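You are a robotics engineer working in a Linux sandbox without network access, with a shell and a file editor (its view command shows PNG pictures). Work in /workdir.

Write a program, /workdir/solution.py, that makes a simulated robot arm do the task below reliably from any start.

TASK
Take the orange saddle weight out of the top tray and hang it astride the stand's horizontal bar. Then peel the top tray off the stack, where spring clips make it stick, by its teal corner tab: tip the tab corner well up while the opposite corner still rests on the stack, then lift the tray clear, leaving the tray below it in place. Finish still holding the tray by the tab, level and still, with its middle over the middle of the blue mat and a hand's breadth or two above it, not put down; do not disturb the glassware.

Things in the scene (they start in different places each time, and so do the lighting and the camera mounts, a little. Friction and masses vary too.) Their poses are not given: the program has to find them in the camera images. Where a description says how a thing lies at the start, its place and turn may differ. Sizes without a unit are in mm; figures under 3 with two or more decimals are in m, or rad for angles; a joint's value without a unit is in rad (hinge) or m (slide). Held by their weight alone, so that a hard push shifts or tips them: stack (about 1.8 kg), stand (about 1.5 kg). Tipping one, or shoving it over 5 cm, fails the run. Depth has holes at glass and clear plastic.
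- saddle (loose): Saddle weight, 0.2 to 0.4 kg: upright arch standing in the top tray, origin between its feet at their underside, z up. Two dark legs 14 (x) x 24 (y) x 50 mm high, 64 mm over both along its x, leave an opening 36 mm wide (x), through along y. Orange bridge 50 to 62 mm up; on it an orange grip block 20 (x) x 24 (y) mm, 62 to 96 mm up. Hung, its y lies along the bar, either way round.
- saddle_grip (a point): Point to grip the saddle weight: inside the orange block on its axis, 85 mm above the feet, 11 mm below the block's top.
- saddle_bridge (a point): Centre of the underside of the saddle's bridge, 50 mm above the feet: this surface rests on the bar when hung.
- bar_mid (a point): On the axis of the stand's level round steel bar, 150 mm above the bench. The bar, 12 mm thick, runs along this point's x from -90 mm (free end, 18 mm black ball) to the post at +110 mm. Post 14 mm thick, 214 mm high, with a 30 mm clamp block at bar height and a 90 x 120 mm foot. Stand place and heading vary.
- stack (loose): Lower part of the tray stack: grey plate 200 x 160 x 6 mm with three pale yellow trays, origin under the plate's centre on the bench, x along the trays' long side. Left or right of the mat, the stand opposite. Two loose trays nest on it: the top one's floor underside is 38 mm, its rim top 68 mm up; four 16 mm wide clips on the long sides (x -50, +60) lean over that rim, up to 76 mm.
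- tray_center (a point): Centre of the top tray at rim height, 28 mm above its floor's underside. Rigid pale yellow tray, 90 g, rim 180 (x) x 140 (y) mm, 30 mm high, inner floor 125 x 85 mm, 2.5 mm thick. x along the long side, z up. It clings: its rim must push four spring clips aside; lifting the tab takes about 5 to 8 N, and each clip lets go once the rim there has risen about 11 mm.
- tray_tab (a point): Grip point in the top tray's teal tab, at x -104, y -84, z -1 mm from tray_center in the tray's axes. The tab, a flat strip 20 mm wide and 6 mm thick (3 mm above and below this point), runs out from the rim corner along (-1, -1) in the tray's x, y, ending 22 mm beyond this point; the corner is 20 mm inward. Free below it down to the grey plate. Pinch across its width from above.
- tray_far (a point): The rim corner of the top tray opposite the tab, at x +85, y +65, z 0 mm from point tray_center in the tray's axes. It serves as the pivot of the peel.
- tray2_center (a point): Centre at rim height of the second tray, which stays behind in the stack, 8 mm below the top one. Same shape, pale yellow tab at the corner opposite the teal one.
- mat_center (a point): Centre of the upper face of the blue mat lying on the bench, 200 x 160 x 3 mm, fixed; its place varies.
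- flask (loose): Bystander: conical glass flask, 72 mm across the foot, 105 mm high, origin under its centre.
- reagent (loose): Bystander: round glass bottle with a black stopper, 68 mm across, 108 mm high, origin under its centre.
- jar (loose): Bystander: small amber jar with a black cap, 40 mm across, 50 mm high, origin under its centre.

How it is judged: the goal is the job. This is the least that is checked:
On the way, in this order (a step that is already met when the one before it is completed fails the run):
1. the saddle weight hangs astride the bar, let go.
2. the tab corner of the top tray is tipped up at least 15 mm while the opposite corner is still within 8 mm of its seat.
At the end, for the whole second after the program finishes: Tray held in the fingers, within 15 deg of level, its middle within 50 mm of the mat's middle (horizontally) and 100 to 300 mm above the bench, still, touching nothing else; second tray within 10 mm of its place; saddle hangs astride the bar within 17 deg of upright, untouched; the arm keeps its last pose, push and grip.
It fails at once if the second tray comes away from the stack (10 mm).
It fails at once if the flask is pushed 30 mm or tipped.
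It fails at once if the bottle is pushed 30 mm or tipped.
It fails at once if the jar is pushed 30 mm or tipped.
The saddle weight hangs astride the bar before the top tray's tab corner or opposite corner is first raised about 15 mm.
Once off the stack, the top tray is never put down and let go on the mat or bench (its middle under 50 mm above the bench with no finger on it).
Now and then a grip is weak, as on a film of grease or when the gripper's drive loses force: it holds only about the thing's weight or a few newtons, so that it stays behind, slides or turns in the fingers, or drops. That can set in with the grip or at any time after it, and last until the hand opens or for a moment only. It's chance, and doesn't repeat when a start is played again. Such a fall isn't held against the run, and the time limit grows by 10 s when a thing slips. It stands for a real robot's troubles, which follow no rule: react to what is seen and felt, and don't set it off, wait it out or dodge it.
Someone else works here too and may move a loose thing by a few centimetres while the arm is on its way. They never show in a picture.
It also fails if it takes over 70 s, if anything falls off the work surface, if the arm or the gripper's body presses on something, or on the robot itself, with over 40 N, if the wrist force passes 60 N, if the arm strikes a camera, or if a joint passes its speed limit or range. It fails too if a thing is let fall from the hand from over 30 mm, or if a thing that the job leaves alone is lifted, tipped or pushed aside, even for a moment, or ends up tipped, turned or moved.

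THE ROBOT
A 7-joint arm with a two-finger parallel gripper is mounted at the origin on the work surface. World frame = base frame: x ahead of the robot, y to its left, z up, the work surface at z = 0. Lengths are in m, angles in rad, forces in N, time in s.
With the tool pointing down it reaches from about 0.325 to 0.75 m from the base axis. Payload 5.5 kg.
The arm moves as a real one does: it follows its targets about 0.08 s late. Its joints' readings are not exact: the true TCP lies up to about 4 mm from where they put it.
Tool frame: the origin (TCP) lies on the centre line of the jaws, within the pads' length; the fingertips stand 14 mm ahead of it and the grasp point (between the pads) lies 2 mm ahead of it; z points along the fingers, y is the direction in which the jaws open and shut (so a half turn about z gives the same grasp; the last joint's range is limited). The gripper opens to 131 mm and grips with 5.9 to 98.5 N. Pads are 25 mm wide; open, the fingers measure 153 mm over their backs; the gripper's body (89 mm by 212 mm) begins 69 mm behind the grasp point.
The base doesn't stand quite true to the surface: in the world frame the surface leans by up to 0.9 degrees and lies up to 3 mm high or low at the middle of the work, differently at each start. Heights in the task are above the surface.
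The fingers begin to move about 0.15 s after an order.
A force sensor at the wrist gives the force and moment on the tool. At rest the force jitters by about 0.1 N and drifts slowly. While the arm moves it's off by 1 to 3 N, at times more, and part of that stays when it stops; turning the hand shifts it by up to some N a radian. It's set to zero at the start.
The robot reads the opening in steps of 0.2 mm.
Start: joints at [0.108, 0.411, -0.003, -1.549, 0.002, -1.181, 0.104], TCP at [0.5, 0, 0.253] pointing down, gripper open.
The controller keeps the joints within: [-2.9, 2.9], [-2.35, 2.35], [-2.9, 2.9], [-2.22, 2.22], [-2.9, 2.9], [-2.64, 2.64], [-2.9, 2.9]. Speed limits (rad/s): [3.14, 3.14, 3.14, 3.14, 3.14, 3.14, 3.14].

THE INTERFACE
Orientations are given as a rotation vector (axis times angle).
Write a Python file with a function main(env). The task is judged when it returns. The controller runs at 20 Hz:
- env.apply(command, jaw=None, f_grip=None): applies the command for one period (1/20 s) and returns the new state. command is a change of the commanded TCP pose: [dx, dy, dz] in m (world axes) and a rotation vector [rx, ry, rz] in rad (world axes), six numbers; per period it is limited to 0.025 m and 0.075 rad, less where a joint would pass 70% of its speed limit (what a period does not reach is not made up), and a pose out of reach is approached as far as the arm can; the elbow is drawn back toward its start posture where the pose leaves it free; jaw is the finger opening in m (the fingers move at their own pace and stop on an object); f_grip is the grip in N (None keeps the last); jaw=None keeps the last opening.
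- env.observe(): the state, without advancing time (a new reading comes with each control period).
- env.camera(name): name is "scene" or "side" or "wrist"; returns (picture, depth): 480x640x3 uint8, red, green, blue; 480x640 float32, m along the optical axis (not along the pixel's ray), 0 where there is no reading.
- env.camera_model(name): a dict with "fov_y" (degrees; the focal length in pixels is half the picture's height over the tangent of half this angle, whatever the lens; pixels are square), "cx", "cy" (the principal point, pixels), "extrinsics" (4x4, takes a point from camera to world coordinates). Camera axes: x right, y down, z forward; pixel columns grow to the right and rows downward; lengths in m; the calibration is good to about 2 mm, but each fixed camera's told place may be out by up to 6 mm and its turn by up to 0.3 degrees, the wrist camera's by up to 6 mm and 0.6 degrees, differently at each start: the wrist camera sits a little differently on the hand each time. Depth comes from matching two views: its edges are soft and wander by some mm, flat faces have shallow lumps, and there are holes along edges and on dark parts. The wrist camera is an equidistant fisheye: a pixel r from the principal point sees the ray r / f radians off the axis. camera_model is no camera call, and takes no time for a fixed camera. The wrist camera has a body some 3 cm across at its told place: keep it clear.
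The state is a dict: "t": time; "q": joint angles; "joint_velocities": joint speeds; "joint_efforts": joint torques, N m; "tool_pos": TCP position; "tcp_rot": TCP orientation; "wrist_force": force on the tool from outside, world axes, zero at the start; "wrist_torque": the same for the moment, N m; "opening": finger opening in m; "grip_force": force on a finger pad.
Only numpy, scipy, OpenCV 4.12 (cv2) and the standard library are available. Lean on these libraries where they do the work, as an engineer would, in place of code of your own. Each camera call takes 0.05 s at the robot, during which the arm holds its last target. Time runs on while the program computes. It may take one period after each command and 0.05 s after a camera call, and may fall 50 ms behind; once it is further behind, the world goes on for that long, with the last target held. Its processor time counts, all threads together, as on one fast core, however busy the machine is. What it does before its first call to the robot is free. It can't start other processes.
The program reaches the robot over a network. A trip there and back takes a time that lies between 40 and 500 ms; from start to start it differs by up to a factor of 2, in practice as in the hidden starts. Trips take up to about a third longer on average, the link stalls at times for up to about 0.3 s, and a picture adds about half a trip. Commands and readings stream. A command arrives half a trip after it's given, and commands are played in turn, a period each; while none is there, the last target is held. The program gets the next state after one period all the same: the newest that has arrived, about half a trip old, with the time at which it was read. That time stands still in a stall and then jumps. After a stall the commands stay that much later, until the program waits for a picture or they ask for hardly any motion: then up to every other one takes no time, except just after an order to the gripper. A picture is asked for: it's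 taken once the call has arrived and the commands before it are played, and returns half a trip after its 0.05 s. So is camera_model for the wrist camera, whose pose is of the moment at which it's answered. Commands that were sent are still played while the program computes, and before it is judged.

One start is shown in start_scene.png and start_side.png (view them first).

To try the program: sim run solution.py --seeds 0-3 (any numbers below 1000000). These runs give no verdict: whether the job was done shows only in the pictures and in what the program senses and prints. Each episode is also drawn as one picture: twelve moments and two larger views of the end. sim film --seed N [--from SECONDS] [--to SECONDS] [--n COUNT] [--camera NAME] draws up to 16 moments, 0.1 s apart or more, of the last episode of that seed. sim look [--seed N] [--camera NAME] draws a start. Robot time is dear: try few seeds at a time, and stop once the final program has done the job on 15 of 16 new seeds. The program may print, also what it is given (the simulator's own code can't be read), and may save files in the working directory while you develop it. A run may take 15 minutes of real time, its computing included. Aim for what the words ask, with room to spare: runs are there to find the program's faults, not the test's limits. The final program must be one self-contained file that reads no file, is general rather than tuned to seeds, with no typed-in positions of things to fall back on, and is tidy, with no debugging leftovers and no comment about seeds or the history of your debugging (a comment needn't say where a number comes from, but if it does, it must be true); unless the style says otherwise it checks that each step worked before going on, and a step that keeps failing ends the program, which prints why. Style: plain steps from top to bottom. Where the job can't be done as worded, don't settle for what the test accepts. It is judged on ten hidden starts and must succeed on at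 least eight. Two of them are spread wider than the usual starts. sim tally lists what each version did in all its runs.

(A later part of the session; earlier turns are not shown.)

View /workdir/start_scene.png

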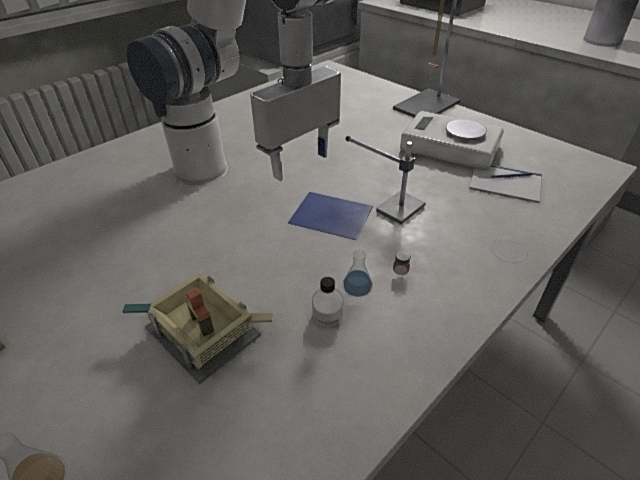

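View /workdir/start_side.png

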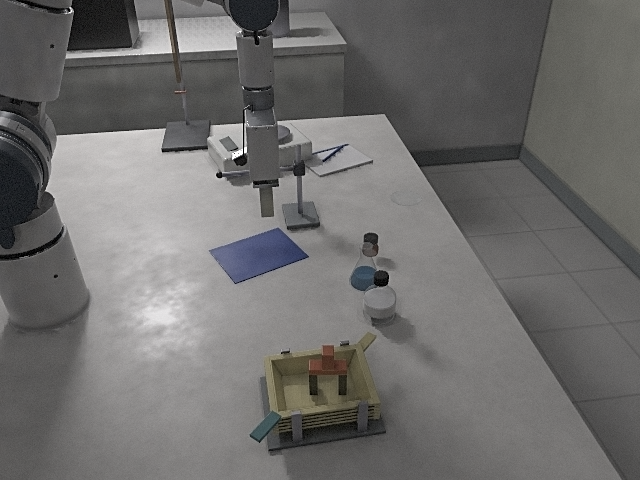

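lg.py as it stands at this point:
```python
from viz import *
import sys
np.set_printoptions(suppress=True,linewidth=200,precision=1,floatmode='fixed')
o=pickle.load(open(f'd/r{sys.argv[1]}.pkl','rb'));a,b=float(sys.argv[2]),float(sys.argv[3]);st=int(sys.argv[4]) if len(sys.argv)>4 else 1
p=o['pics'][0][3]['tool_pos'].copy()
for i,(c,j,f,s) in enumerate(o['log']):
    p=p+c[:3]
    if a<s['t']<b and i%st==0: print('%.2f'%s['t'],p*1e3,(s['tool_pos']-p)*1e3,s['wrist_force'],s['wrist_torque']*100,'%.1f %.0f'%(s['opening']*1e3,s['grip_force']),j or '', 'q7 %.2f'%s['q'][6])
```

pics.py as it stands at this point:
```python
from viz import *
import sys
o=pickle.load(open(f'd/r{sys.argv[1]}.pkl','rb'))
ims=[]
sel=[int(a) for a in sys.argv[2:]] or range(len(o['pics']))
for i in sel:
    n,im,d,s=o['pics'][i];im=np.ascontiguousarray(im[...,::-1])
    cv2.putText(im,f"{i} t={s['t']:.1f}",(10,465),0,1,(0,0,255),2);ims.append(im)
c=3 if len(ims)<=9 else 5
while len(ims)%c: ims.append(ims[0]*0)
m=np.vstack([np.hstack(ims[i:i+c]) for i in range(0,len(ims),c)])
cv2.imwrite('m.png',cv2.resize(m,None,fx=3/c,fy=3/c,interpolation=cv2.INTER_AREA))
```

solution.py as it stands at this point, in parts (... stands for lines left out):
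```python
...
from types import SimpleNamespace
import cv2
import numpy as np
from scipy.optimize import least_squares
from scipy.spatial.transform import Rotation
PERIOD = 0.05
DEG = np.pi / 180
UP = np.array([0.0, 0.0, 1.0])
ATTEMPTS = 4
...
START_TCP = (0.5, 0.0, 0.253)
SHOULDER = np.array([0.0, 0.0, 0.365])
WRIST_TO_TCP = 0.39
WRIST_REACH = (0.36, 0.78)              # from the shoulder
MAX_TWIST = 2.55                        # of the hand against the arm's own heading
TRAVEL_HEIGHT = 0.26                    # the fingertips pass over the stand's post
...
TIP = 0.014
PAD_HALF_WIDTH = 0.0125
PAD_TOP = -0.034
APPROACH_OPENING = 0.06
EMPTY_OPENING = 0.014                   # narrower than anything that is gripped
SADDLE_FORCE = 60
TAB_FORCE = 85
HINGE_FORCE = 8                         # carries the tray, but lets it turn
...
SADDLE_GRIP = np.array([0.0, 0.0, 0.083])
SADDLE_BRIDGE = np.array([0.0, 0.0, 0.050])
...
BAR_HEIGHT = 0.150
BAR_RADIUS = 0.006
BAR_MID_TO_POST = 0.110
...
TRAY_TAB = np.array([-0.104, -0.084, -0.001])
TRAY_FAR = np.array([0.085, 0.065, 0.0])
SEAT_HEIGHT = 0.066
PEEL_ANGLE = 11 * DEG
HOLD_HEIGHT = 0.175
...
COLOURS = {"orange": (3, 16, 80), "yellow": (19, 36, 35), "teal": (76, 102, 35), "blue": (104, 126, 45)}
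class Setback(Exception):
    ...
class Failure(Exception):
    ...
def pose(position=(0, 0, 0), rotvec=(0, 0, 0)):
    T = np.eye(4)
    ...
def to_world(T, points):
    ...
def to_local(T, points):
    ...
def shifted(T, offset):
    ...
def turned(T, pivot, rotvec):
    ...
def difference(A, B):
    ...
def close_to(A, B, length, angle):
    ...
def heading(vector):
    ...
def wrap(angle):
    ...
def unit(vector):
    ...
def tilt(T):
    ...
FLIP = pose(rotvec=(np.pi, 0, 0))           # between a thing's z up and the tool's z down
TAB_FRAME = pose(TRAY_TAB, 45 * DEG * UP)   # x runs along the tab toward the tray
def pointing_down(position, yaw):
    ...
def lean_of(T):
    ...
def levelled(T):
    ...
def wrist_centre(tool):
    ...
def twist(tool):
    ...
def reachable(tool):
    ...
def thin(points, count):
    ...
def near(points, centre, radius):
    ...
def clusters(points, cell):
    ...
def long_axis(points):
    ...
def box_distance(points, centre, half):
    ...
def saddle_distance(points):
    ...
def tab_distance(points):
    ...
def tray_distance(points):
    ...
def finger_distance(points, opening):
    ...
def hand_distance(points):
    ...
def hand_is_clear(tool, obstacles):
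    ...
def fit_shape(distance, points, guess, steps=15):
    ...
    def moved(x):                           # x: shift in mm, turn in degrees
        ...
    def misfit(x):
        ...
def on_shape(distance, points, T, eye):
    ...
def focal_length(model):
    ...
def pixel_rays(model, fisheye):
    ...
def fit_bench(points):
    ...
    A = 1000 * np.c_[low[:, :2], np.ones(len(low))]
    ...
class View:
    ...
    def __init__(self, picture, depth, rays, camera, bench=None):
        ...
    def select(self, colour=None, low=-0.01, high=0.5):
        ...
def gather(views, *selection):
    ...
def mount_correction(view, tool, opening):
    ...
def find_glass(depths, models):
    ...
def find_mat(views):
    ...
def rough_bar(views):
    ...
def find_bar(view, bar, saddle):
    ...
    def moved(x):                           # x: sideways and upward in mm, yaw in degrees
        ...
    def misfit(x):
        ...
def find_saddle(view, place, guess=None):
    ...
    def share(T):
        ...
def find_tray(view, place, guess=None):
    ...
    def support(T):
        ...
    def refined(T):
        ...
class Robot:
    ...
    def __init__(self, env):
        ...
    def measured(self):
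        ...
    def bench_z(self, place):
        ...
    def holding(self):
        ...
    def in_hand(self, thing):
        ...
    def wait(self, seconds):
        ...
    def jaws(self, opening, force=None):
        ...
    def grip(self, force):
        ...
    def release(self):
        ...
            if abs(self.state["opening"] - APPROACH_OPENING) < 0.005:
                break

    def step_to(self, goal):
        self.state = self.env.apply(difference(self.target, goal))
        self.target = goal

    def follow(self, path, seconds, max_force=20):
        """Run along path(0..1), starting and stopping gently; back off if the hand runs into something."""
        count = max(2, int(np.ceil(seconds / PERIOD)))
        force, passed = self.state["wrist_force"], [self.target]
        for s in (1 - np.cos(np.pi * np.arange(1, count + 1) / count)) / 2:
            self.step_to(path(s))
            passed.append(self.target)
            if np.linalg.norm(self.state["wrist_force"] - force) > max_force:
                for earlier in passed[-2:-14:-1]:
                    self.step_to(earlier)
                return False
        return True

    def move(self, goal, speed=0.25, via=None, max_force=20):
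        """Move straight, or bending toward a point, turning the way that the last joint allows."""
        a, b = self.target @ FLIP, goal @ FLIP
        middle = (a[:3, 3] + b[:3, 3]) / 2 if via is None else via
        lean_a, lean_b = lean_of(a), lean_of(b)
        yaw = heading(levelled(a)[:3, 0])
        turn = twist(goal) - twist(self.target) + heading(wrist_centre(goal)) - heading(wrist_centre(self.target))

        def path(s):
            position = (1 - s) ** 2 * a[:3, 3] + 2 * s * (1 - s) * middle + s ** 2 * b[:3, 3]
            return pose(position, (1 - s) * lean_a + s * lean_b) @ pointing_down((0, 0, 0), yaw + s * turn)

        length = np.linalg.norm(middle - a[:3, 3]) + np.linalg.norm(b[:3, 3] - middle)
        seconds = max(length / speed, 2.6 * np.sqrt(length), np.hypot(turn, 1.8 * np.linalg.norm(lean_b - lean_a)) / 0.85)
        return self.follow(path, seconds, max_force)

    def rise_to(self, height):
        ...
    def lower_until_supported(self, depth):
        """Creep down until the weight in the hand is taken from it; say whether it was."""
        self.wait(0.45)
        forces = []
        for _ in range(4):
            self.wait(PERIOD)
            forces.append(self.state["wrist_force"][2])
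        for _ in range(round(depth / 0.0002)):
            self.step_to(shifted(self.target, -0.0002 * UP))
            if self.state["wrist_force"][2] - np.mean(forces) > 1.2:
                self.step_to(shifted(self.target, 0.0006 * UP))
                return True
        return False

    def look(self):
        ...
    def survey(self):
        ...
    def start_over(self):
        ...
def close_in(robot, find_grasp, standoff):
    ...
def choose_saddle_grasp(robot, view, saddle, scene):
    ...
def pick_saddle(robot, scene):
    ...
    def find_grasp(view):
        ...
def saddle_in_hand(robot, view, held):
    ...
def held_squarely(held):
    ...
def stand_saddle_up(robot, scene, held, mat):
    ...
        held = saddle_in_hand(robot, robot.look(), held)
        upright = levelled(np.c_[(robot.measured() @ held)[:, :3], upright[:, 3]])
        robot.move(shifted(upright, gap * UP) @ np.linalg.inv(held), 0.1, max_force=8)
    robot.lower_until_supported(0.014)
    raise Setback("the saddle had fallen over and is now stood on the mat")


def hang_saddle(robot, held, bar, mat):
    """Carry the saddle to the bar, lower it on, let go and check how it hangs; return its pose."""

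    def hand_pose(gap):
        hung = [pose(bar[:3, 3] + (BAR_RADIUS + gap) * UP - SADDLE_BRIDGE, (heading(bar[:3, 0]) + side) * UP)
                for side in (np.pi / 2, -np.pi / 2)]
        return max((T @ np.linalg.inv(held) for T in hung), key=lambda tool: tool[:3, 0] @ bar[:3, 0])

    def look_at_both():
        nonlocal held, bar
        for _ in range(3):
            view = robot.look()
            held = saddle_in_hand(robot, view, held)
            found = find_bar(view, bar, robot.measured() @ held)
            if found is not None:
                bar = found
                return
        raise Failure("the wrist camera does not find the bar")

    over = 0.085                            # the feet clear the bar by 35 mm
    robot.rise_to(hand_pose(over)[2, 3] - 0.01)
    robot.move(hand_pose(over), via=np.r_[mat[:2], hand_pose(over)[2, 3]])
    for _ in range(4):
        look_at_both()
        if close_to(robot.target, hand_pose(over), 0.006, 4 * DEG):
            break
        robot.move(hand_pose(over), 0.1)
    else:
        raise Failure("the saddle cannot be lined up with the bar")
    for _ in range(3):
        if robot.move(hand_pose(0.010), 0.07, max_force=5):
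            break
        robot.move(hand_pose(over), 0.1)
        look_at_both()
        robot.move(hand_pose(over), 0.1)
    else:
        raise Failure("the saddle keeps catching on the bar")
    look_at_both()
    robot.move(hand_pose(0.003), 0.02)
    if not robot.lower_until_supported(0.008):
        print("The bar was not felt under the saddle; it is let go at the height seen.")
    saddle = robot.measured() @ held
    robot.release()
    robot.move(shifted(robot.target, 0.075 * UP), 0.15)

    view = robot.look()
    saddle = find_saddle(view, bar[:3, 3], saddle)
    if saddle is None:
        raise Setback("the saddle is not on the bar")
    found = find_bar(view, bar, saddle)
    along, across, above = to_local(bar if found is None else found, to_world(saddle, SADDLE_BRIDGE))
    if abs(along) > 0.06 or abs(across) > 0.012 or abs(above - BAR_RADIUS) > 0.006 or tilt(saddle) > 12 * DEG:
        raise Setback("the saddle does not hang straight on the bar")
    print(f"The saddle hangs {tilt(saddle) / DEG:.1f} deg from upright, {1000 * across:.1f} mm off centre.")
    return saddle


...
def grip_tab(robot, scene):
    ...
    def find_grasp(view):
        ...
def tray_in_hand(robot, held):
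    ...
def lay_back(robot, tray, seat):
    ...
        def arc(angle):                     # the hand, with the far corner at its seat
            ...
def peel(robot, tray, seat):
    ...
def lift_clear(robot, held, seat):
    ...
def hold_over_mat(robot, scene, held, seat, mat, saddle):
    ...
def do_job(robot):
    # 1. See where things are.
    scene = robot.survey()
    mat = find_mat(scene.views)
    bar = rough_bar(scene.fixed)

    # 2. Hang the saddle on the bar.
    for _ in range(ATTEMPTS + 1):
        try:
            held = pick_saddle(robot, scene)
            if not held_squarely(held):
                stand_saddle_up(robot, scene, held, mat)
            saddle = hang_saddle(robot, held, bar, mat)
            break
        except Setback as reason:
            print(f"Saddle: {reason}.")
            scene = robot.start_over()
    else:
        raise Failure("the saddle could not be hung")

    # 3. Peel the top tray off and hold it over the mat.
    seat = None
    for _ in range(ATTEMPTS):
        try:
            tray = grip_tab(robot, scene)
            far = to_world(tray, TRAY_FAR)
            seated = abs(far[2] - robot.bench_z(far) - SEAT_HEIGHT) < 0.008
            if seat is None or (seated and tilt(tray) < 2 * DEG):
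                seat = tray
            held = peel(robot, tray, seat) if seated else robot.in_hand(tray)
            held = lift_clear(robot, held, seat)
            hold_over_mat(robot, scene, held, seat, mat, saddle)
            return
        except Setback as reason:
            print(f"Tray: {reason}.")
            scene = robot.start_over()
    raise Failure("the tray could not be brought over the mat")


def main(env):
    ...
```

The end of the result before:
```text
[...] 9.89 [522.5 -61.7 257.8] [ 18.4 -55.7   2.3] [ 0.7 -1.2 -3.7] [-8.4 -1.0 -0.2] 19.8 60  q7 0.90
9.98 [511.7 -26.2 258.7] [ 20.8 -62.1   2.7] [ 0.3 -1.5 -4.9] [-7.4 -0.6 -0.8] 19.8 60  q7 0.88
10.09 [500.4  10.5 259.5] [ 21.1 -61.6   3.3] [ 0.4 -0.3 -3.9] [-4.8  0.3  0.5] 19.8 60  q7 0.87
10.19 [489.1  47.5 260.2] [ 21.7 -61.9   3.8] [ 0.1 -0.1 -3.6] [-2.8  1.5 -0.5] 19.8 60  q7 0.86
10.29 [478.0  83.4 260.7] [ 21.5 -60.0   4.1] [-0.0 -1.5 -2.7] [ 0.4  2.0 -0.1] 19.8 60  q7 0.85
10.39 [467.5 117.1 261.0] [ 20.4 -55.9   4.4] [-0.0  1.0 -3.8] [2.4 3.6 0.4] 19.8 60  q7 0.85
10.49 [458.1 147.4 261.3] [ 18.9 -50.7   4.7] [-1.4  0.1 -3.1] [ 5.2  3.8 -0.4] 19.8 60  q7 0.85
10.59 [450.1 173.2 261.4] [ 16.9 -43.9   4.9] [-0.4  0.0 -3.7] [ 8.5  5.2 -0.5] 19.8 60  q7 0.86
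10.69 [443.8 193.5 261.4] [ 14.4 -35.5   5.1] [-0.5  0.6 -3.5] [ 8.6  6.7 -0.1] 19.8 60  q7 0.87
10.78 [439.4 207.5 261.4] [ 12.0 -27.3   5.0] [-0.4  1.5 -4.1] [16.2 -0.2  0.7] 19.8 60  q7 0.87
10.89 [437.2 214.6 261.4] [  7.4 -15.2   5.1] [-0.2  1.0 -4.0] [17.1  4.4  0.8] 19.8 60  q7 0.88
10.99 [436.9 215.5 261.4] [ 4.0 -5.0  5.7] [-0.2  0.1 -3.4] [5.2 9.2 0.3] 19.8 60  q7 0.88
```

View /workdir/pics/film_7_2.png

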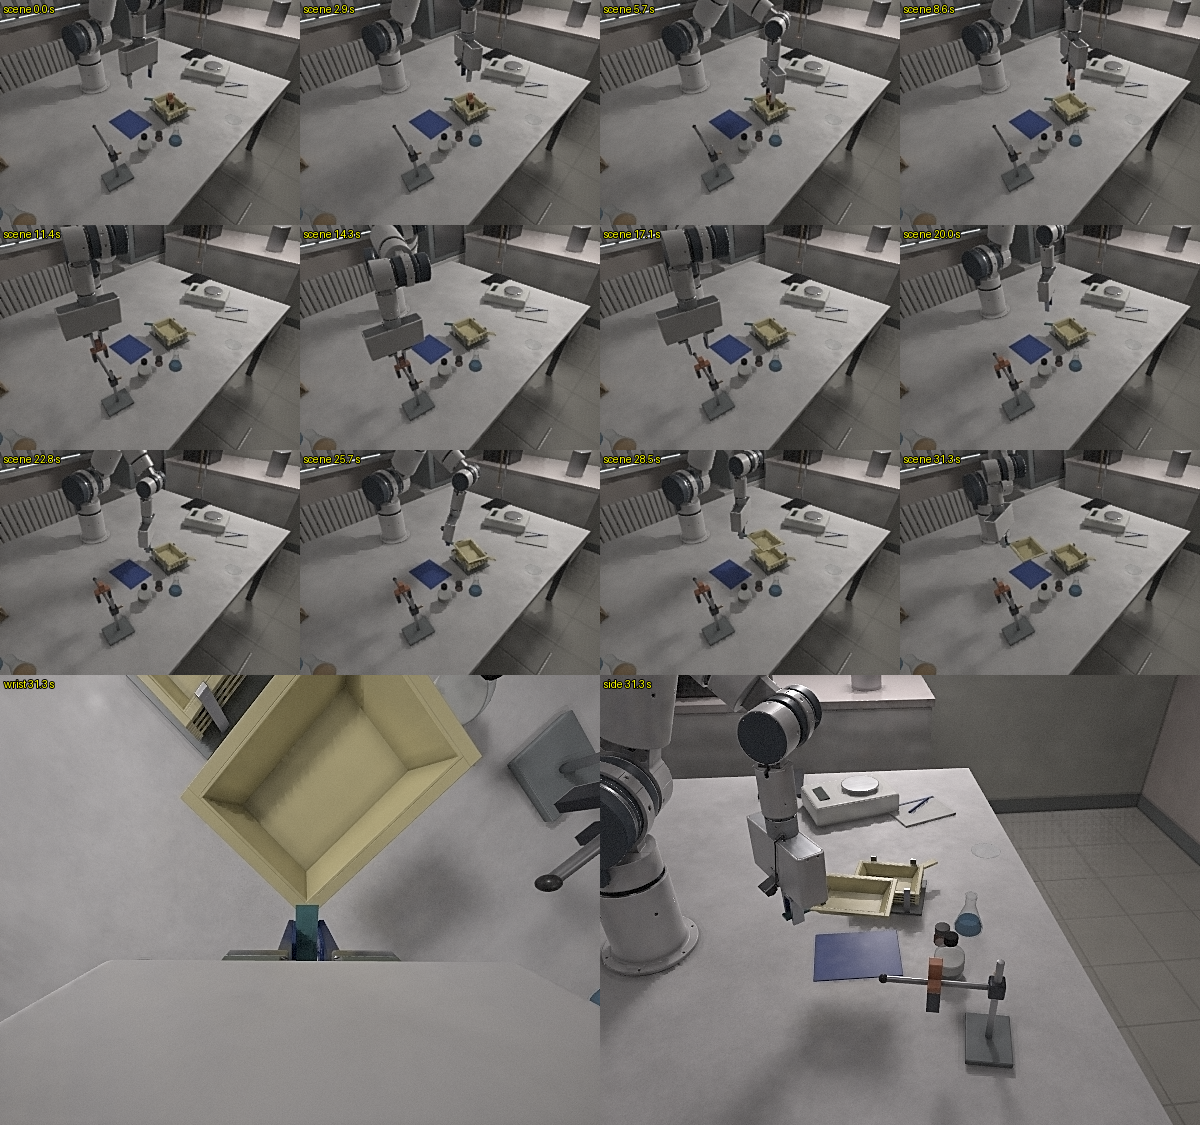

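```bash
cd /workdir; python3 lg.py 3 9.2 10.5 1; python3 - <<'E'
import pickle,numpy as np
np.set_printoptions(suppress=True,precision=2)
o=pickle.load(open(f'd/r3.pkl','rb'))
for l in o['log']:
  if 9.4<l[3]['t']<10.2: print(l[3]['t'],l[3]['joint_velocities'],l[0]*100)
E
```

```text
9.25 [537.5 -45.1 264.6] [ 8.2 49.6  1.9] [ 0.0  1.1 -3.3] [5.8 4.6 0.5] 19.8 60  q7 -0.61
9.30 [537.0 -62.2 265.0] [ 6.5 50.8  2.0] [ 0.1  0.1 -3.1] [5.3 7.2 0.8] 19.8 60  q7 -0.60
9.34 [537.1 -79.5 265.4] [ 5.0 54.5  2.1] [ 1.6  0.9 -2.3] [  5.3 -16.4   0.1] 19.8 60  q7 -0.58
9.40 [537.8 -96.9 265.8] [ 1.5 52.4  2.5] [-1.9  0.8 -3.6] [ 5.4 33.0  1.0] 19.8 60  q7 -0.57
9.45 [ 539.1 -114.3  266.1] [ 0.0 52.6  4.0] [ 0.5  0.4 -2.2] [2.0 0.7 0.4] 19.8 60  q7 -0.56
9.50 [ 540.9 -131.7  266.4] [-1.7 52.6  5.0] [-0.5 -0.8 -3.2] [1.3 6.8 1.1] 19.8 60  q7 -0.54
9.55 [ 543.4 -148.8  266.7] [-3.6 52.4  5.3] [ 0.6 -0.0 -3.7] [0.6 4.6 0.4] 19.8 60  q7 -0.53
9.60 [ 546.3 -165.8  266.9] [-5.6 51.9  5.2] [ 0.0 -1.3 -3.6] [0.8 6.9 0.1] 19.8 60  q7 -0.51
9.62 [ 549.8 -182.3  267.2] [-8.5 62.6  5.1] [-0.7 -0.5 -3.7] [ 0.0  5.7 -0.2] 19.8 60  q7 -0.50
9.62 [ 553.6 -198.4  267.3] [-12.3  78.7   4.9] [-0.7 -0.5 -3.7] [ 0.0  5.7 -0.2] 19.8 60  q7 -0.50
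9.75 [ 557.8 -214.0  267.5] [-10.4  48.5   4.8] [ 4.0 -4.4 -2.0] [-47.0 -48.5  -0.5] 19.8 60  q7 -0.46
9.80 [ 562.2 -228.9  267.6] [-16.0  52.9   2.9] [-0.8 -9.6 -4.3] [-120.8   13.1   -0.2] 19.8 60  q7 -0.45
9.85 [ 566.8 -243.2  267.8] [-20.4  68.8   2.6] [-4.9  4.0 -5.4] [55.4 72.8 -0.2] 19.8 60  q7 -0.44
9.90 [ 571.4 -256.6  267.8] [-19.1  78.3   5.0] [ 2.3 10.7 -2.1] [149.9 -32.7  -0.9] 19.8 60  q7 -0.43
9.95 [ 576.1 -269.1  267.9] [-19.9  72.0   6.7] [ 0.3 -1.3 -1.9] [-9.4 -6.6 -0.0] 19.8 60  q7 -0.41
10.00 [ 580.6 -280.7  268.0] [-21.9  64.2   6.6] [-1.9 -2.7 -1.5] [-40.1  14.8  -0.2] 19.8 60  q7 -0.38
10.05 [ 585.0 -291.3  268.0] [-22.5  59.4   5.8] [-0.3 -0.6 -2.3] [-7.9  4.5  0.3] 19.8 60  q7 -0.36
10.10 [ 589.0 -300.8  268.0] [-22.0  54.8   5.1] [ 0.5 -0.8 -3.6] [-2.9 -2.9  0.9] 19.8 60  q7 -0.34
10.14 [ 592.7 -309.1  268.1] [-22.0  51.7   4.7] [-0.0 -0.8 -3.6] [-10.7   0.1   0.9] 19.8 60  q7 -0.32
10.20 [ 596.0 -316.3  268.1] [-19.8  43.9   4.7] [-0.5 -1.6 -3.1] [-9.1 -1.6 -0.2] 19.8 60  q7 -0.29
10.25 [ 598.8 -322.2  268.1] [-18.1  38.2   4.5] [ 0.2 -1.7 -2.8] [-9.2 -4.6  0.6] 19.8 60  q7 -0.27
10.30 [ 601.0 -326.8  268.1] [-15.9  32.2   4.5] [ 0.7 -1.3 -3.6] [-10.6  -5.7  -0.4] 19.8 60  q7 -0.25
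10.35 [ 602.6 -330.1  268.1] [-13.5  26.0   4.2] [ 0.2 -1.1 -3.2] [-11.2  -5.2   0.4] 19.8 60  q7 -0.23
10.40 [ 603.6 -332.2  268.1] [-10.7  19.7   4.0] [-0.1 -1.0 -3.3] [-12.0  -7.2   0.4] 19.8 60  q7 -0.21
10.45 [ 603.9 -332.8  268.1] [-7.8 13.3  3.7] [ 0.2 -0.9 -3.2] [-12.2  -8.2  -0.2] 19.8 60  q7 -0.20
9.45 [-0.53  0.09 -0.19  0.22  0.09 -0.08  0.29] [ 0.13 -1.74  0.03 -0.02  0.05 -4.95]
9.5 [-0.55  0.17 -0.15  0.29  0.08 -0.13  0.3 ] [ 0.19 -1.73  0.03 -0.02  0.05 -4.92]
9.55 [-0.57  0.22 -0.11  0.36  0.07 -0.16  0.32] [ 0.24 -1.72  0.03 -0.03  0.05 -4.85]
9.6 [-0.59  0.27 -0.08  0.43  0.05 -0.19  0.34] [ 0.3  -1.69  0.02 -0.03  0.05 -4.76]
9.6167 [-0.59  0.28 -0.07  0.46  0.05 -0.2   0.34] [ 0.34 -1.66  0.02 -0.03  0.05 -4.64]
9.6167 [-0.59  0.28 -0.07  0.46  0.05 -0.2   0.34] [ 0.38 -1.61  0.02 -0.03  0.05 -4.5 ]
9.75 [-0.49  0.28 -0.04  0.39 -0.04 -0.07  0.16] [ 0.42 -1.56  0.02 -0.03  0.05 -4.33]
9.8 [-0.12  0.08 -0.02  0.04  0.01 -0.08  0.07] [ 0.44 -1.49  0.01 -0.03  0.05 -4.14]
9.85 [-0.03  0.1   0.11  0.32  0.09 -0.24  0.29] [ 0.46 -1.42  0.01 -0.03  0.05 -3.93]
9.9 [-0.43  0.31  0.04  0.68  0.   -0.26  0.39] [ 0.47 -1.34  0.01 -0.03  0.04 -3.7 ]
9.95 [-0.67  0.43  0.01  0.78 -0.04 -0.32  0.43] [ 0.46 -1.25  0.01 -0.03  0.04 -3.45]
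10.0 [-0.58  0.46  0.11  0.79 -0.07 -0.38  0.46] [ 0.45 -1.16  0.01 -0.03  0.04 -3.18]
10.05 [-0.52  0.47  0.19  0.82 -0.09 -0.39  0.46] [ 0.43 -1.06  0.   -0.03  0.04 -2.89]
10.1 [-0.51  0.47  0.21  0.85 -0.12 -0.4   0.47] [ 0.41 -0.95  0.   -0.02  0.03 -2.59]
10.1417 [-0.47  0.46  0.23  0.87 -0.15 -0.42  0.47] [ 0.37 -0.83  0.   -0.02  0.03 -2.27]
```

```bash
cd /workdir; python3 - <<'E'
s=open('solution.py').read()
def rep(a,b):
    global s
    assert s.count(a)==1,a
    s=s.replace(a,b)
rep('''    def follow(self, path, seconds, max_force=20):
        """Run along path(0..1), starting and stopping gently; back off if the hand runs into something."""
''','''    def follow(self, path, seconds, max_force=np.inf):
        """Run along path(0..1), starting and stopping gently; say whether it got there.

        Above max_force it backs off. That is for slow moves only: in a fast one a stall of the link jolts as hard.
        """
''')
rep("via=None, max_force=20):","via=None, max_force=np.inf):")
rep("""        self.wait(0.45)
        forces = []
        for _ in range(4):""","""        self.wait(0.5)
        forces = []
        for _ in range(5):""")
rep("np.mean(forces) > 1.2","np.median(forces) > 1.2")
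a=s.index("    over = 0.085 ");b=s.index("    if not robot.lower_until_supported(0.008)")
s=s[:a]+'''    high, close, between = 0.085, 0.058, 0.042      # gaps under the bridge; the legs are 0.050 long
    robot.rise_to(hand_pose(high)[2, 3] - 0.01)
    robot.move(hand_pose(high), via=np.r_[mat[:2], hand_pose(high)[2, 3]])
    for _ in range(6):
        look_at_both()
        if not close_to(robot.target, hand_pose(close), 0.005, 4 * DEG):
            robot.move(hand_pose(close), 0.08)
        elif robot.move(hand_pose(between), 0.018, max_force=3):
            break
        else:
            robot.move(hand_pose(close), 0.05)
    else:
        raise Failure("the saddle's legs cannot be brought astride the bar")
    robot.move(hand_pose(0.014), 0.04, max_force=5)
    look_at_both()
    robot.move(hand_pose(0.004), 0.02)
'''+s[b:]
rep("lower_until_supported(0.008)","lower_until_supported(0.009)")
open('solution.py','w').write(s)
E
cat > inj.py <<'E'

import inspect as _in
def _where():
    f=_in.currentframe(); n=[]
    while f: n.append(f.f_code.co_name); f=f.f_back
    return n
def _meddle(s,jaw,f):
    w=_where(); c=s.__dict__.setdefault('c',{})
    for key,(fn,n,kind,dur) in enumerate(PLAN):
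        if (fn in w and 'follow' in w) or c.get(key,0)>=n:
            c[key]=c.get(key,0)+1
            if c[key]==n:
                print('INJECT',fn,kind,s.log[-1][3]['t'])
                s.f=85 if fn!='hang_saddle' else 60
                return (0.024,f) if kind=='drop' else (jaw,5.9)
            if c[key]==n+dur and dur: return (0.0,s.f)
    return jaw,f
E
mk(){ (cat solution.py wrap.py inj.py; echo "PLAN=$1") > dev.py; }; mk "[('hang_saddle',42,'drop',5),('hold_over_mat',22,'drop',5)]"; sim run dev.py --seeds 6-7
```

```text
seed 6: ran (42.38 s, 0.78 s of it while the program computed)
  peaks (forces smoothed over 0.04 s; joint_speed as a share of its limit): {'wrist_N': 4.37, 'joint_speed': 0.72}
  printed:
        mount_correction (array([ 1.4, -2.9,  6.5]), array([0.1, 0. , 0. ]))
    look#1 t=0.8 [497.   1. 250.] err [-3.4  0.7 -2.9  0.9  6.9  0.8] F [-0.  -0.1  0. ] op 131.1 g 0 q7 0.10
        rough_bar (array([ 674.8, -219.8,  155.5]), array([-6.1,  0. ,  0. ]))
    look#4 t=4.1 [559. 143. 260.] err [ 0.1  0.1 -0.3 -0.8 -0.7  1. ] F [-0.8 -0.3 -0.1] op 60.0 g 0 q7 -1.19
        find_saddle (array([556. , 177.6,  43.3]), array([-169.5,   -0.8,    0. ]))
    look#5 t=5.6 [557. 177. 168.] err [-0.5 -0.7 -0.7 -1.7  0.5  0.6] F [-0.8 -0.5  0.3] op 60.0 g 0 q7 -1.25
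        find_saddle (array([555.2, 176.8,  43.7]), array([-173.5,   -0.6,   -0. ]))
    look#6 t=6.3 [556. 177. 168.] err [ 0.1  0.  -0.5  0.1 -0.3 -1.5] F [-0.8 -0.3 -0. ] op 60.0 g 0 q7 -1.19
        find_saddle (array([554.8, 176.7,  43.6]), array([-173.5,   -0.7,   -0.3]))
    look#7 t=7.7 [554. 176. 125.] err [-1.8 -0.6 -1.5 -1.3  2.9  0.3] F [-1.  -0.5  0.2] op 60.0 g 0 q7 -1.21
        find_saddle (array([555.9, 176.6,  43.2]), array([-173.9,   -0.7,   -0.1]))
    look#8 t=9.4 [556. 176. 152.] err [ 0.3  0.2  0.3  0.5 -1.4  0.1] F [-0.8 -0.5 -2.6] op 19.8 g 60 q7 -1.23
        find_saddle (array([556.7, 176.6,  69.7]), array([-173.6,   -0.2,    0.1]))
    INJECT hang_saddle drop 11.4833
    look#9 t=13.2 [ 674. -220.  277.] err [-0.7  0.2 -1.6  1.1  3.2  0.1] F [ 0.   0.1 -0. ] op 0.5 g 0 q7 -0.09
    Saddle: the saddle has slipped from the fingers.
    look#10 t=16.6 [500.  -0. 261.] err [ 0.4 -0.5  0.6 -0.  -2.2 -1.6] F [-0.  -0.  -0.2] op 60.0 g 0 q7 0.11
    look#13 t=19.5 [ 687. -334.  253.] err [-12.   27.5  -6.9   1.1  10.9 -28.3] F [-0.4  0.2  0.3] op 60.0 g 0 q7 -0.77
        find_saddle (array([ 687.8, -279.7,   36.6]), array([-167.5,   89.2, -110.8]))
    Saddle: the saddle lies where it cannot be gripped.
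    look#14 t=22.6 [493.  -0. 262.] err [ -7.   -0.3   2.2 -16.5  -6.8   0.4] F [-0.2  0.1 -0.1] op 60.0 g 0 q7 0.33
    look#17 t=25.4 [ 691. -336.  250.] err [ -7.8  25.6  -9.5   0.8  17.1 -21.7] F [-0.2  0.4  0.2] op 60.0 g 0 q7 -0.79
        find_saddle (array([ 681.8, -285.1,   36.4]), array([ 0.1, 89.9, 53. ]))
    Saddle: the saddle lies where it cannot be gripped.
    look#18 t=28.6 [491.   4. 264.] err [ -9.4   3.9   3.9 -21.7 -12.9   4.5] F [-0.1  0.2  0.4] op 60.0 g 0 q7 0.36
    look#21 t=31.4 [ 691. -336.  249.] err [ -7.9  25.8 -10.6  -5.8  20.8 -18.8] F [-0.6  0.2  0.3] op 60.0 g 0 q7 -0.82
        find_saddle (array([ 679.6, -285.3,   35.8]), array([-179.4,   89.3, -128.3]))
    Saddle: the saddle lies where it cannot be gripped.
    look#22 t=34.5 [491.   4. 259.] err [ -8.5   4.3  -1.3 -10.8  -8.8  -0.9] F [ 0.3  0.1 -0.1] op 60.0 g 0 q7 -0.82
    look#25 t=37.3 [ 682. -343.  248.] err [-16.6  18.3 -12.1  13.9  22.1 -47.6] F [-0.2  0.  -0.2] op 60.0 g 0 q7 -0.78
        find_saddle (array([ 682.3, -281.4,   34.4]), array([ 81.2,  89. , 133.4]))
    Saddle: the saddle lies where it cannot be gripped.
    look#26 t=40.4 [493.   5. 264.] err [ -7.1   5.    3.7 -24.3 -14.1   8.6] F [-0.4  0.   0.5] op 60.0 g 0 q7 0.40
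    Stopped: the saddle could not be hung.
    saved 5
seed 7: stopped at 80.00 s: out of time (80.0 s, 0.77 s of it while the program computed)
  peaks (forces smoothed over 0.04 s; joint_speed as a share of its limit): {'wrist_N': 5.72, 'joint_speed': 0.55}
  printed:
    Traceback (most recent call last):
      File "/workdir/dev.py", line 972, in main
        _pk.dump(dict(log=r.log,pics=r.pics,models=r.models),open(f'/workdir/d/r{k}.pkl','wb'))
        ~~~~~~~~^^^^^^^^^^^^^^^^^^^^^^^^^^^^^^^^^^^^^^^^^^^^^^^^^^^^^^^^^^^^^^^^^^^^^^^^^^^^^^^
    OSError: [Errno 27] File too large
        mount_correction (array([1.3, 0.4, 3.6]), array([0.1, 0. , 0. ]))
    look#1 t=0.8 [499.   1. 249.] err [-0.7  1.1 -4.1  1.   7.   0.9] F [ 0.1 -0.2  0.2] op 131.1 g 0 q7 0.10
        rough_bar (array([505.4, 321. , 158.7]), array([6.1, 0. , 0. ]))
    look#4 t=3.1 [ 558. -163.  260.] err [ 0.5 -0.1 -0.2 -1.1 -0.9  1.5] F [-0.2 -0.4  0.1] op 60.0 g 0 q7 -1.12
        find_saddle (array([ 572.6, -142.4,   40. ]), array([148.8,  -0. ,  -0.2]))
    look#5 t=4.5 [ 571. -144.  164.] err [-1.2 -0.9 -0.5 -2.6  1.9  0.2] F [-0.4 -0.   0.2] op 60.0 g 0 q7 -1.11
        find_saddle (array([ 572.1, -139.5,   40.2]), array([148.4,   0.2,  -0.3]))
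    look#6 t=5.9 [ 571. -140.  122.] err [-0.9  0.2 -0.9  0.2  1.4 -1.3] F [-0.2  0.1  0.1] op 60.0 g 0 q7 -1.10
        find_saddle (array([ 572.4, -138.5,   39.8]), array([148.9,   0.3,  -0.6]))
    look#7 t=7.5 [ 572. -139.  148.] err [ 0.3  0.4 -0.2  0.7 -0.9  0.5] F [-0.5  0.  -1.8] op 19.8 g 60 q7 -1.11
        find_saddle (array([ 573.7, -138.6,   65.9]), array([148.8,   0.2,  -0.6]))
    INJECT hang_saddle drop 9.5583
    look#8 t=10.9 [505. 322. 282.] err [-0.1  1.5  0.6  1.6 -1.8  2. ] F [-0.1  0.   0.3] op 0.5 g 0 q7 0.59
    Saddle: the saddle has slipped from the fingers.
    look#9 t=14.6 [500.  -1. 260.] err [-0.4 -0.7  0.   0.3 -0.7 -1.1] F [ 0.1 -0.2 -0.2] op 60.0 g 0 q7 0.08
    look#12 t=16.8 [580. 145. 260.] err [ 0.3 -0.2 -0.4 -1.2 -0.8  1.2] F [-0.2  0.  -0.2] op 60.0 g 0 q7 -0.58
        find_saddle (array([535.4, 208.4,  36.2]), array([-99.5,  85.4, -67.6]))
    look#13 t=20.7 [618. 159.  77.] err [-0.6 -0.8 -1.9 -1.   2.2  0.4] F [-0.1 -0.3  0. ] op 60.0 g 0 q7 0.91
        find_saddle (array([537.9, 209.8,  36.7]), array([-101.4,   84.7,  -68.6]))
    look#14 t=22.1 [607. 165.  38.] err [-0.9  0.  -1.1 -1.1  1.7 -0.7] F [ 0.2 -0.7 -0. ] op 60.0 g 0 q7 0.94
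        find_saddle (array([538.6, 209.4,  37.4]), array([-100.3,   85.6,  -67.2]))
    look#15 t=22.7 [608. 164.  39.] err [ 0.1 -0.1 -0.8 -0.   0.1 -0.7] F [ 0.5 -0.4 -0. ] op 60.0 g 0 q7 0.93
        find_saddle (array([540. , 210.3,  37.9]), array([-100.2,   85.4,  -66.3]))
    look#16 t=23.3 [609. 165.  40.] err [-0.3  0.7 -0.4  2.   0.6 -0.8] F [ 0.1 -0.6 -0.2] op 60.0 g 0 q7 0.94
        find_saddle (array([539.5, 209.8,  37.5]), array([-102.2,   84.8,  -68.7]))
    look#17 t=25.0 [609. 164.  65.] err [ 0.6  0.3 -0.2 -0.1 -1.5  0.4] F [-0.2 -0.2  0.2] op 23.1 g 5 q7 0.96
        find_saddle None
    look#18 t=30.4 [556. 101. 259.] err [-0.7  0.2 -0.7 -0.2  1.1  0.3] F [-0.3 -0.5  0.1] op 0.5 g 0 q7 -2.17
    Saddle: the saddle has slipped from the fingers.
    look#19 t=35.2 [500.  -0. 260.] err [-0.  -0.1 -0.3  0.3 -0.3 -1. ] F [-0.1 -0.3  0.2] op 60.0 g 0 q7 0.11
    look#22 t=37.3 [574. 143. 260.] err [ 0.2 -0.2 -0.4 -1.4 -0.4  0.8] F [-0.1 -0.2  0. ] op 60.0 g 0 q7 -0.55
        find_saddle (array([533.9, 210.8,  35.9]), array([-93.8,  85.8, -57.1]))
    look#23 t=41.4 [617. 151.  76.] err [-0.1 -0.  -0.  -0.6 -0.6  0.4] F [ 0.1 -0.6  0.2] op 60.0 g 0 q7 1.02
        find_saddle (array([535.4, 208.1,  38.3]), array([-98.2,  85.4, -63.4]))
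    look#24 t=42.7 [603. 161.  40.] err [-0.4  0.1 -0.9 -0.2  0.4  0.5] F [ 0.2 -0.5  0.2] op 60.0 g 0 q7 0.98
        find_saddle (array([536.5, 209.2,  38. ]), array([-99. ,  85.4, -63.6]))
    look#25 t=44.5 [604. 161.  67.] err [ 0.3 -0.   0.3 -0.5 -1.  -0.8] F [ 0.3 -0.5 -1.8] op 23.8 g 60 q7 0.98
        find_saddle (array([536.7, 210.3,  63.3]), array([-98. ,  84.9, -62.8]))
    look#26 t=49.5 [558. 101. 260.] err [ 0.2  0.6 -0.4  2.2 -0.2  0.2] F [-0.3 -0.2 -1.9] op 23.8 g 60 q7 2.81
        find_saddle (array([558.4, 102.7, 176.1]), array([-29.9,   0.3,   1.4]))
    look#27 t=51.5 [579. 124. 143.] err [ 20.2  23.8  24.3 -27.   50.1 -27.5] F [-0.2 -0.3 -1.8] op 23.8 g 60 q7 2.89
        find_saddle (array([574.2, 122.3,  59.3]), array([-31.4,   1.7,  -2. ]))
    Saddle: the saddle had fallen over and is now stood on the mat.
    look#28 t=61.6 [533.  26. 285.] err [ 33.   25.9  25.1 -53.5  34.3  24.6] F [ 0.1 -0.1  0. ] op 60.0 g 0 q7 0.24
    look#31 t=63.8 [569.  99. 260.] err [-0.2 -0.3 -0.  -1.5  0.   0.8] F [-0.3  0.2 -0.1] op 60.0 g 0 q7 -0.69
        find_saddle (array([581.4, 129.6,   5.5]), array([154.2,   0.1,  -0.5]))
    look#32 t=65.4 [581. 128. 131.] err [-0.3 -0.6  0.1 -1.6 -0.5  0.6] F [-0.1 -0.1  0.1] op 60.0 g 0 q7 -0.69
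        find_saddle (array([581.9, 130.6,   6. ]), array([150.6,   0. ,  -1. ]))
    look#33 t=66.0 [581. 129. 131.] err [ 0.2 -0.1 -0.  -0.3 -1.  -1.2] F [-0.4 -0.2  0. ] op 60.0 g 0 q7 -0.65
        find_saddle (array([581.1, 129.4,   6.1]), array([150.1,   0.2,  -0.5]))
    look#34 t=67.4 [579. 128.  88.] err [-1.9 -0.6 -1.  -1.4  2.8  0.2] F [-0.6 -0.2 -0.1] op 60.0 g 0 q7 -0.66
        find_saddle (array([580.6, 129.6,   5.6]), array([150.4,   0.1,  -0.4]))
    look#35 t=69.0 [581. 129. 115.] err [ 0.3  0.   0.9 -0.1 -2.   0.5] F [-0.   0.  -1.9] op 19.8 g 48 q7 -0.68
        find_saddle (array([582.4, 129.3,  32.4]), array([150.3,  -0.1,  -0.5]))
    look#36 t=71.9 [506. 322. 284.] err [ 1.   0.7  2.2  2.3 -3.4  0.5] F [ 0.2 -0.3 -1.7] op 19.8 g 48 q7 0.57
        find_saddle (array([507. , 320.9, 201.9]), array([96.1, -0.1, -0.4]))
        find_bar (array([506.8, 320.4, 154.3]), array([ 9.8, -0.4,  0. ]))
    look#37 t=72.9 [506. 320. 249.] err [-0.4 -0.3 -2.1 -2.4  3.   2.7] F [-0.1 -0.3 -2.1] op 19.8 g 48 q7 0.51
        find_saddle (array([506. , 319.2, 166.2]), array([100.5,   0. ,   0.4]))
        find_bar (array([506.3, 320.3, 154.1]), array([10. , -0.4, -0. ]))
    look#38 t=75.2 [506. 320. 206.] err [-0.3 -0.4 -0.7 -1.8  0.9  0.5] F [ 0.1 -0.1 -2.1] op 19.8 g 48 q7 0.52
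        find_saddle (array([505.9, 319.5, 123.5]), array([100.5,   0.4,   0.1]))
        find_bar (array([506.6, 319.4, 154.5]), array([10.2, -0.4,  0. ]))
    look#39 t=79.3 [506. 319. 268.] err [-0.2 -0.3 -0.6 -1.3  0.9  0.5] F [-0.1 -0.3 -0.1] op 60.0 g 0 q7 0.53
        find_saddle (array([506.4, 322.2, 111. ]), array([100.5,  -1.9,  -0.4]))
        find_bar (array([506.6, 320. , 154.9]), array([10. , -0.4, -0. ]))
    The saddle hangs 1.9 deg from upright, 0.6 mm off centre.
     ~~~~~~^^^^^^^^^^^^
      File "/workdir/dev.py", line 915, in do_job
        tray = grip_tab(robot, scene)
      File "/workdir/dev.py", line 768, in grip_tab
        robot.move(pointing_down(hover, yaw))
        ~~~~~~~~~~^^^^^^^^^^^^^^^^^^^^^^^^^^^
      File "/workdir/dev.py", line 524, in move
        return self.follow(path, seconds, max_force)
               ~~~~~~~~~~~^^^^^^^^^^^^^^^^^^^^^^^^^^
      File "/workdir/dev.py", line 502, in follow
        self.step_to(path(s))
        ~~~~~~~~~~~~^^^^^^^^^
      File "/workdir/dev.py", line 491, in step_to
        self.state = self.env.apply(difference(self.target, goal))
                     ~~~~~~~~~~~~~~^^^^^^^^^^^^^^^^^^^^^^^^^^^^^^^
      File "/workdir/dev.py", line 958, in apply
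        st=s.e.apply(c, jaw=jaw, f_grip=f_grip); s.log.append((np.array(c),jaw,f_grip,st)); return st
    Over: ended
    
    saved 6
seed 6 drawn, picture: /workdir/pics/film_9_6.png
seed 7 drawn, picture: /workdir/pics/film_9_7.png
2 run
```

```bash
cd /workdir; wc -l solution.py; ls -la d; python3 pics.py 5 9 10 11 12 13 17; sim film --seed 7 --from 20 --to 62 --n 16
```

View /workdir/m.png

```text
935 solution.py
total 344872
drwxr-xr-x 2 agent agent     4096 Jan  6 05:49 .
drwxr-xr-x 4 agent agent     4096 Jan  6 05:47 ..
-rw-r--r-- 1 agent agent  6452948 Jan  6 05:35 g0.pkl
-rw-r--r-- 1 agent agent  6452948 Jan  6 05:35 g1.pkl
-rw-r--r-- 1 agent agent 43328146 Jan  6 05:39 r0.pkl
-rw-r--r-- 1 agent agent 43353690 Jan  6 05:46 r1.pkl
-rw-r--r-- 1 agent agent 41201441 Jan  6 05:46 r2.pkl
-rw-r--r-- 1 agent agent 39041279 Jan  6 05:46 r3.pkl
-rw-r--r-- 1 agent agent 43399898 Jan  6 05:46 r4.pkl
-rw-r--r-- 1 agent agent 62779948 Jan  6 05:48 r5.pkl
-rw-r--r-- 1 agent agent 67108864 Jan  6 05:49 r6.pkl
picture: /workdir/pics/part_0_7.png
```

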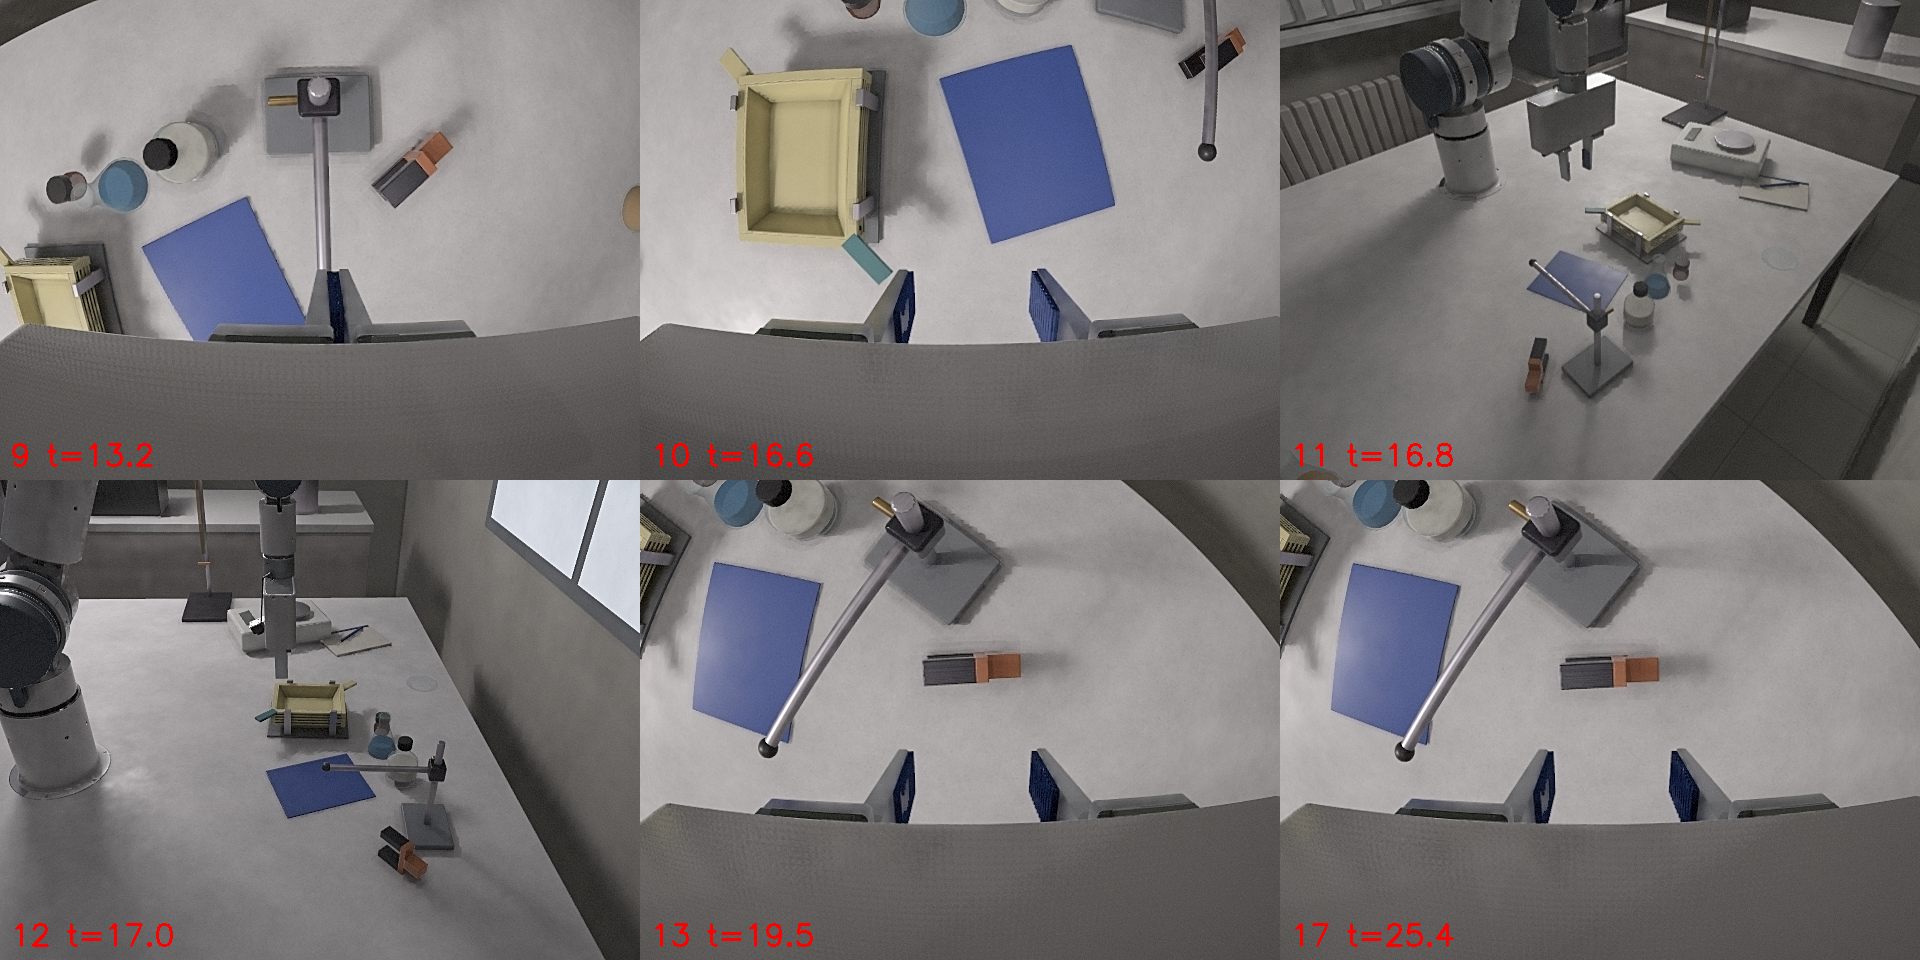

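View /workdir/pics/part_0_7.png

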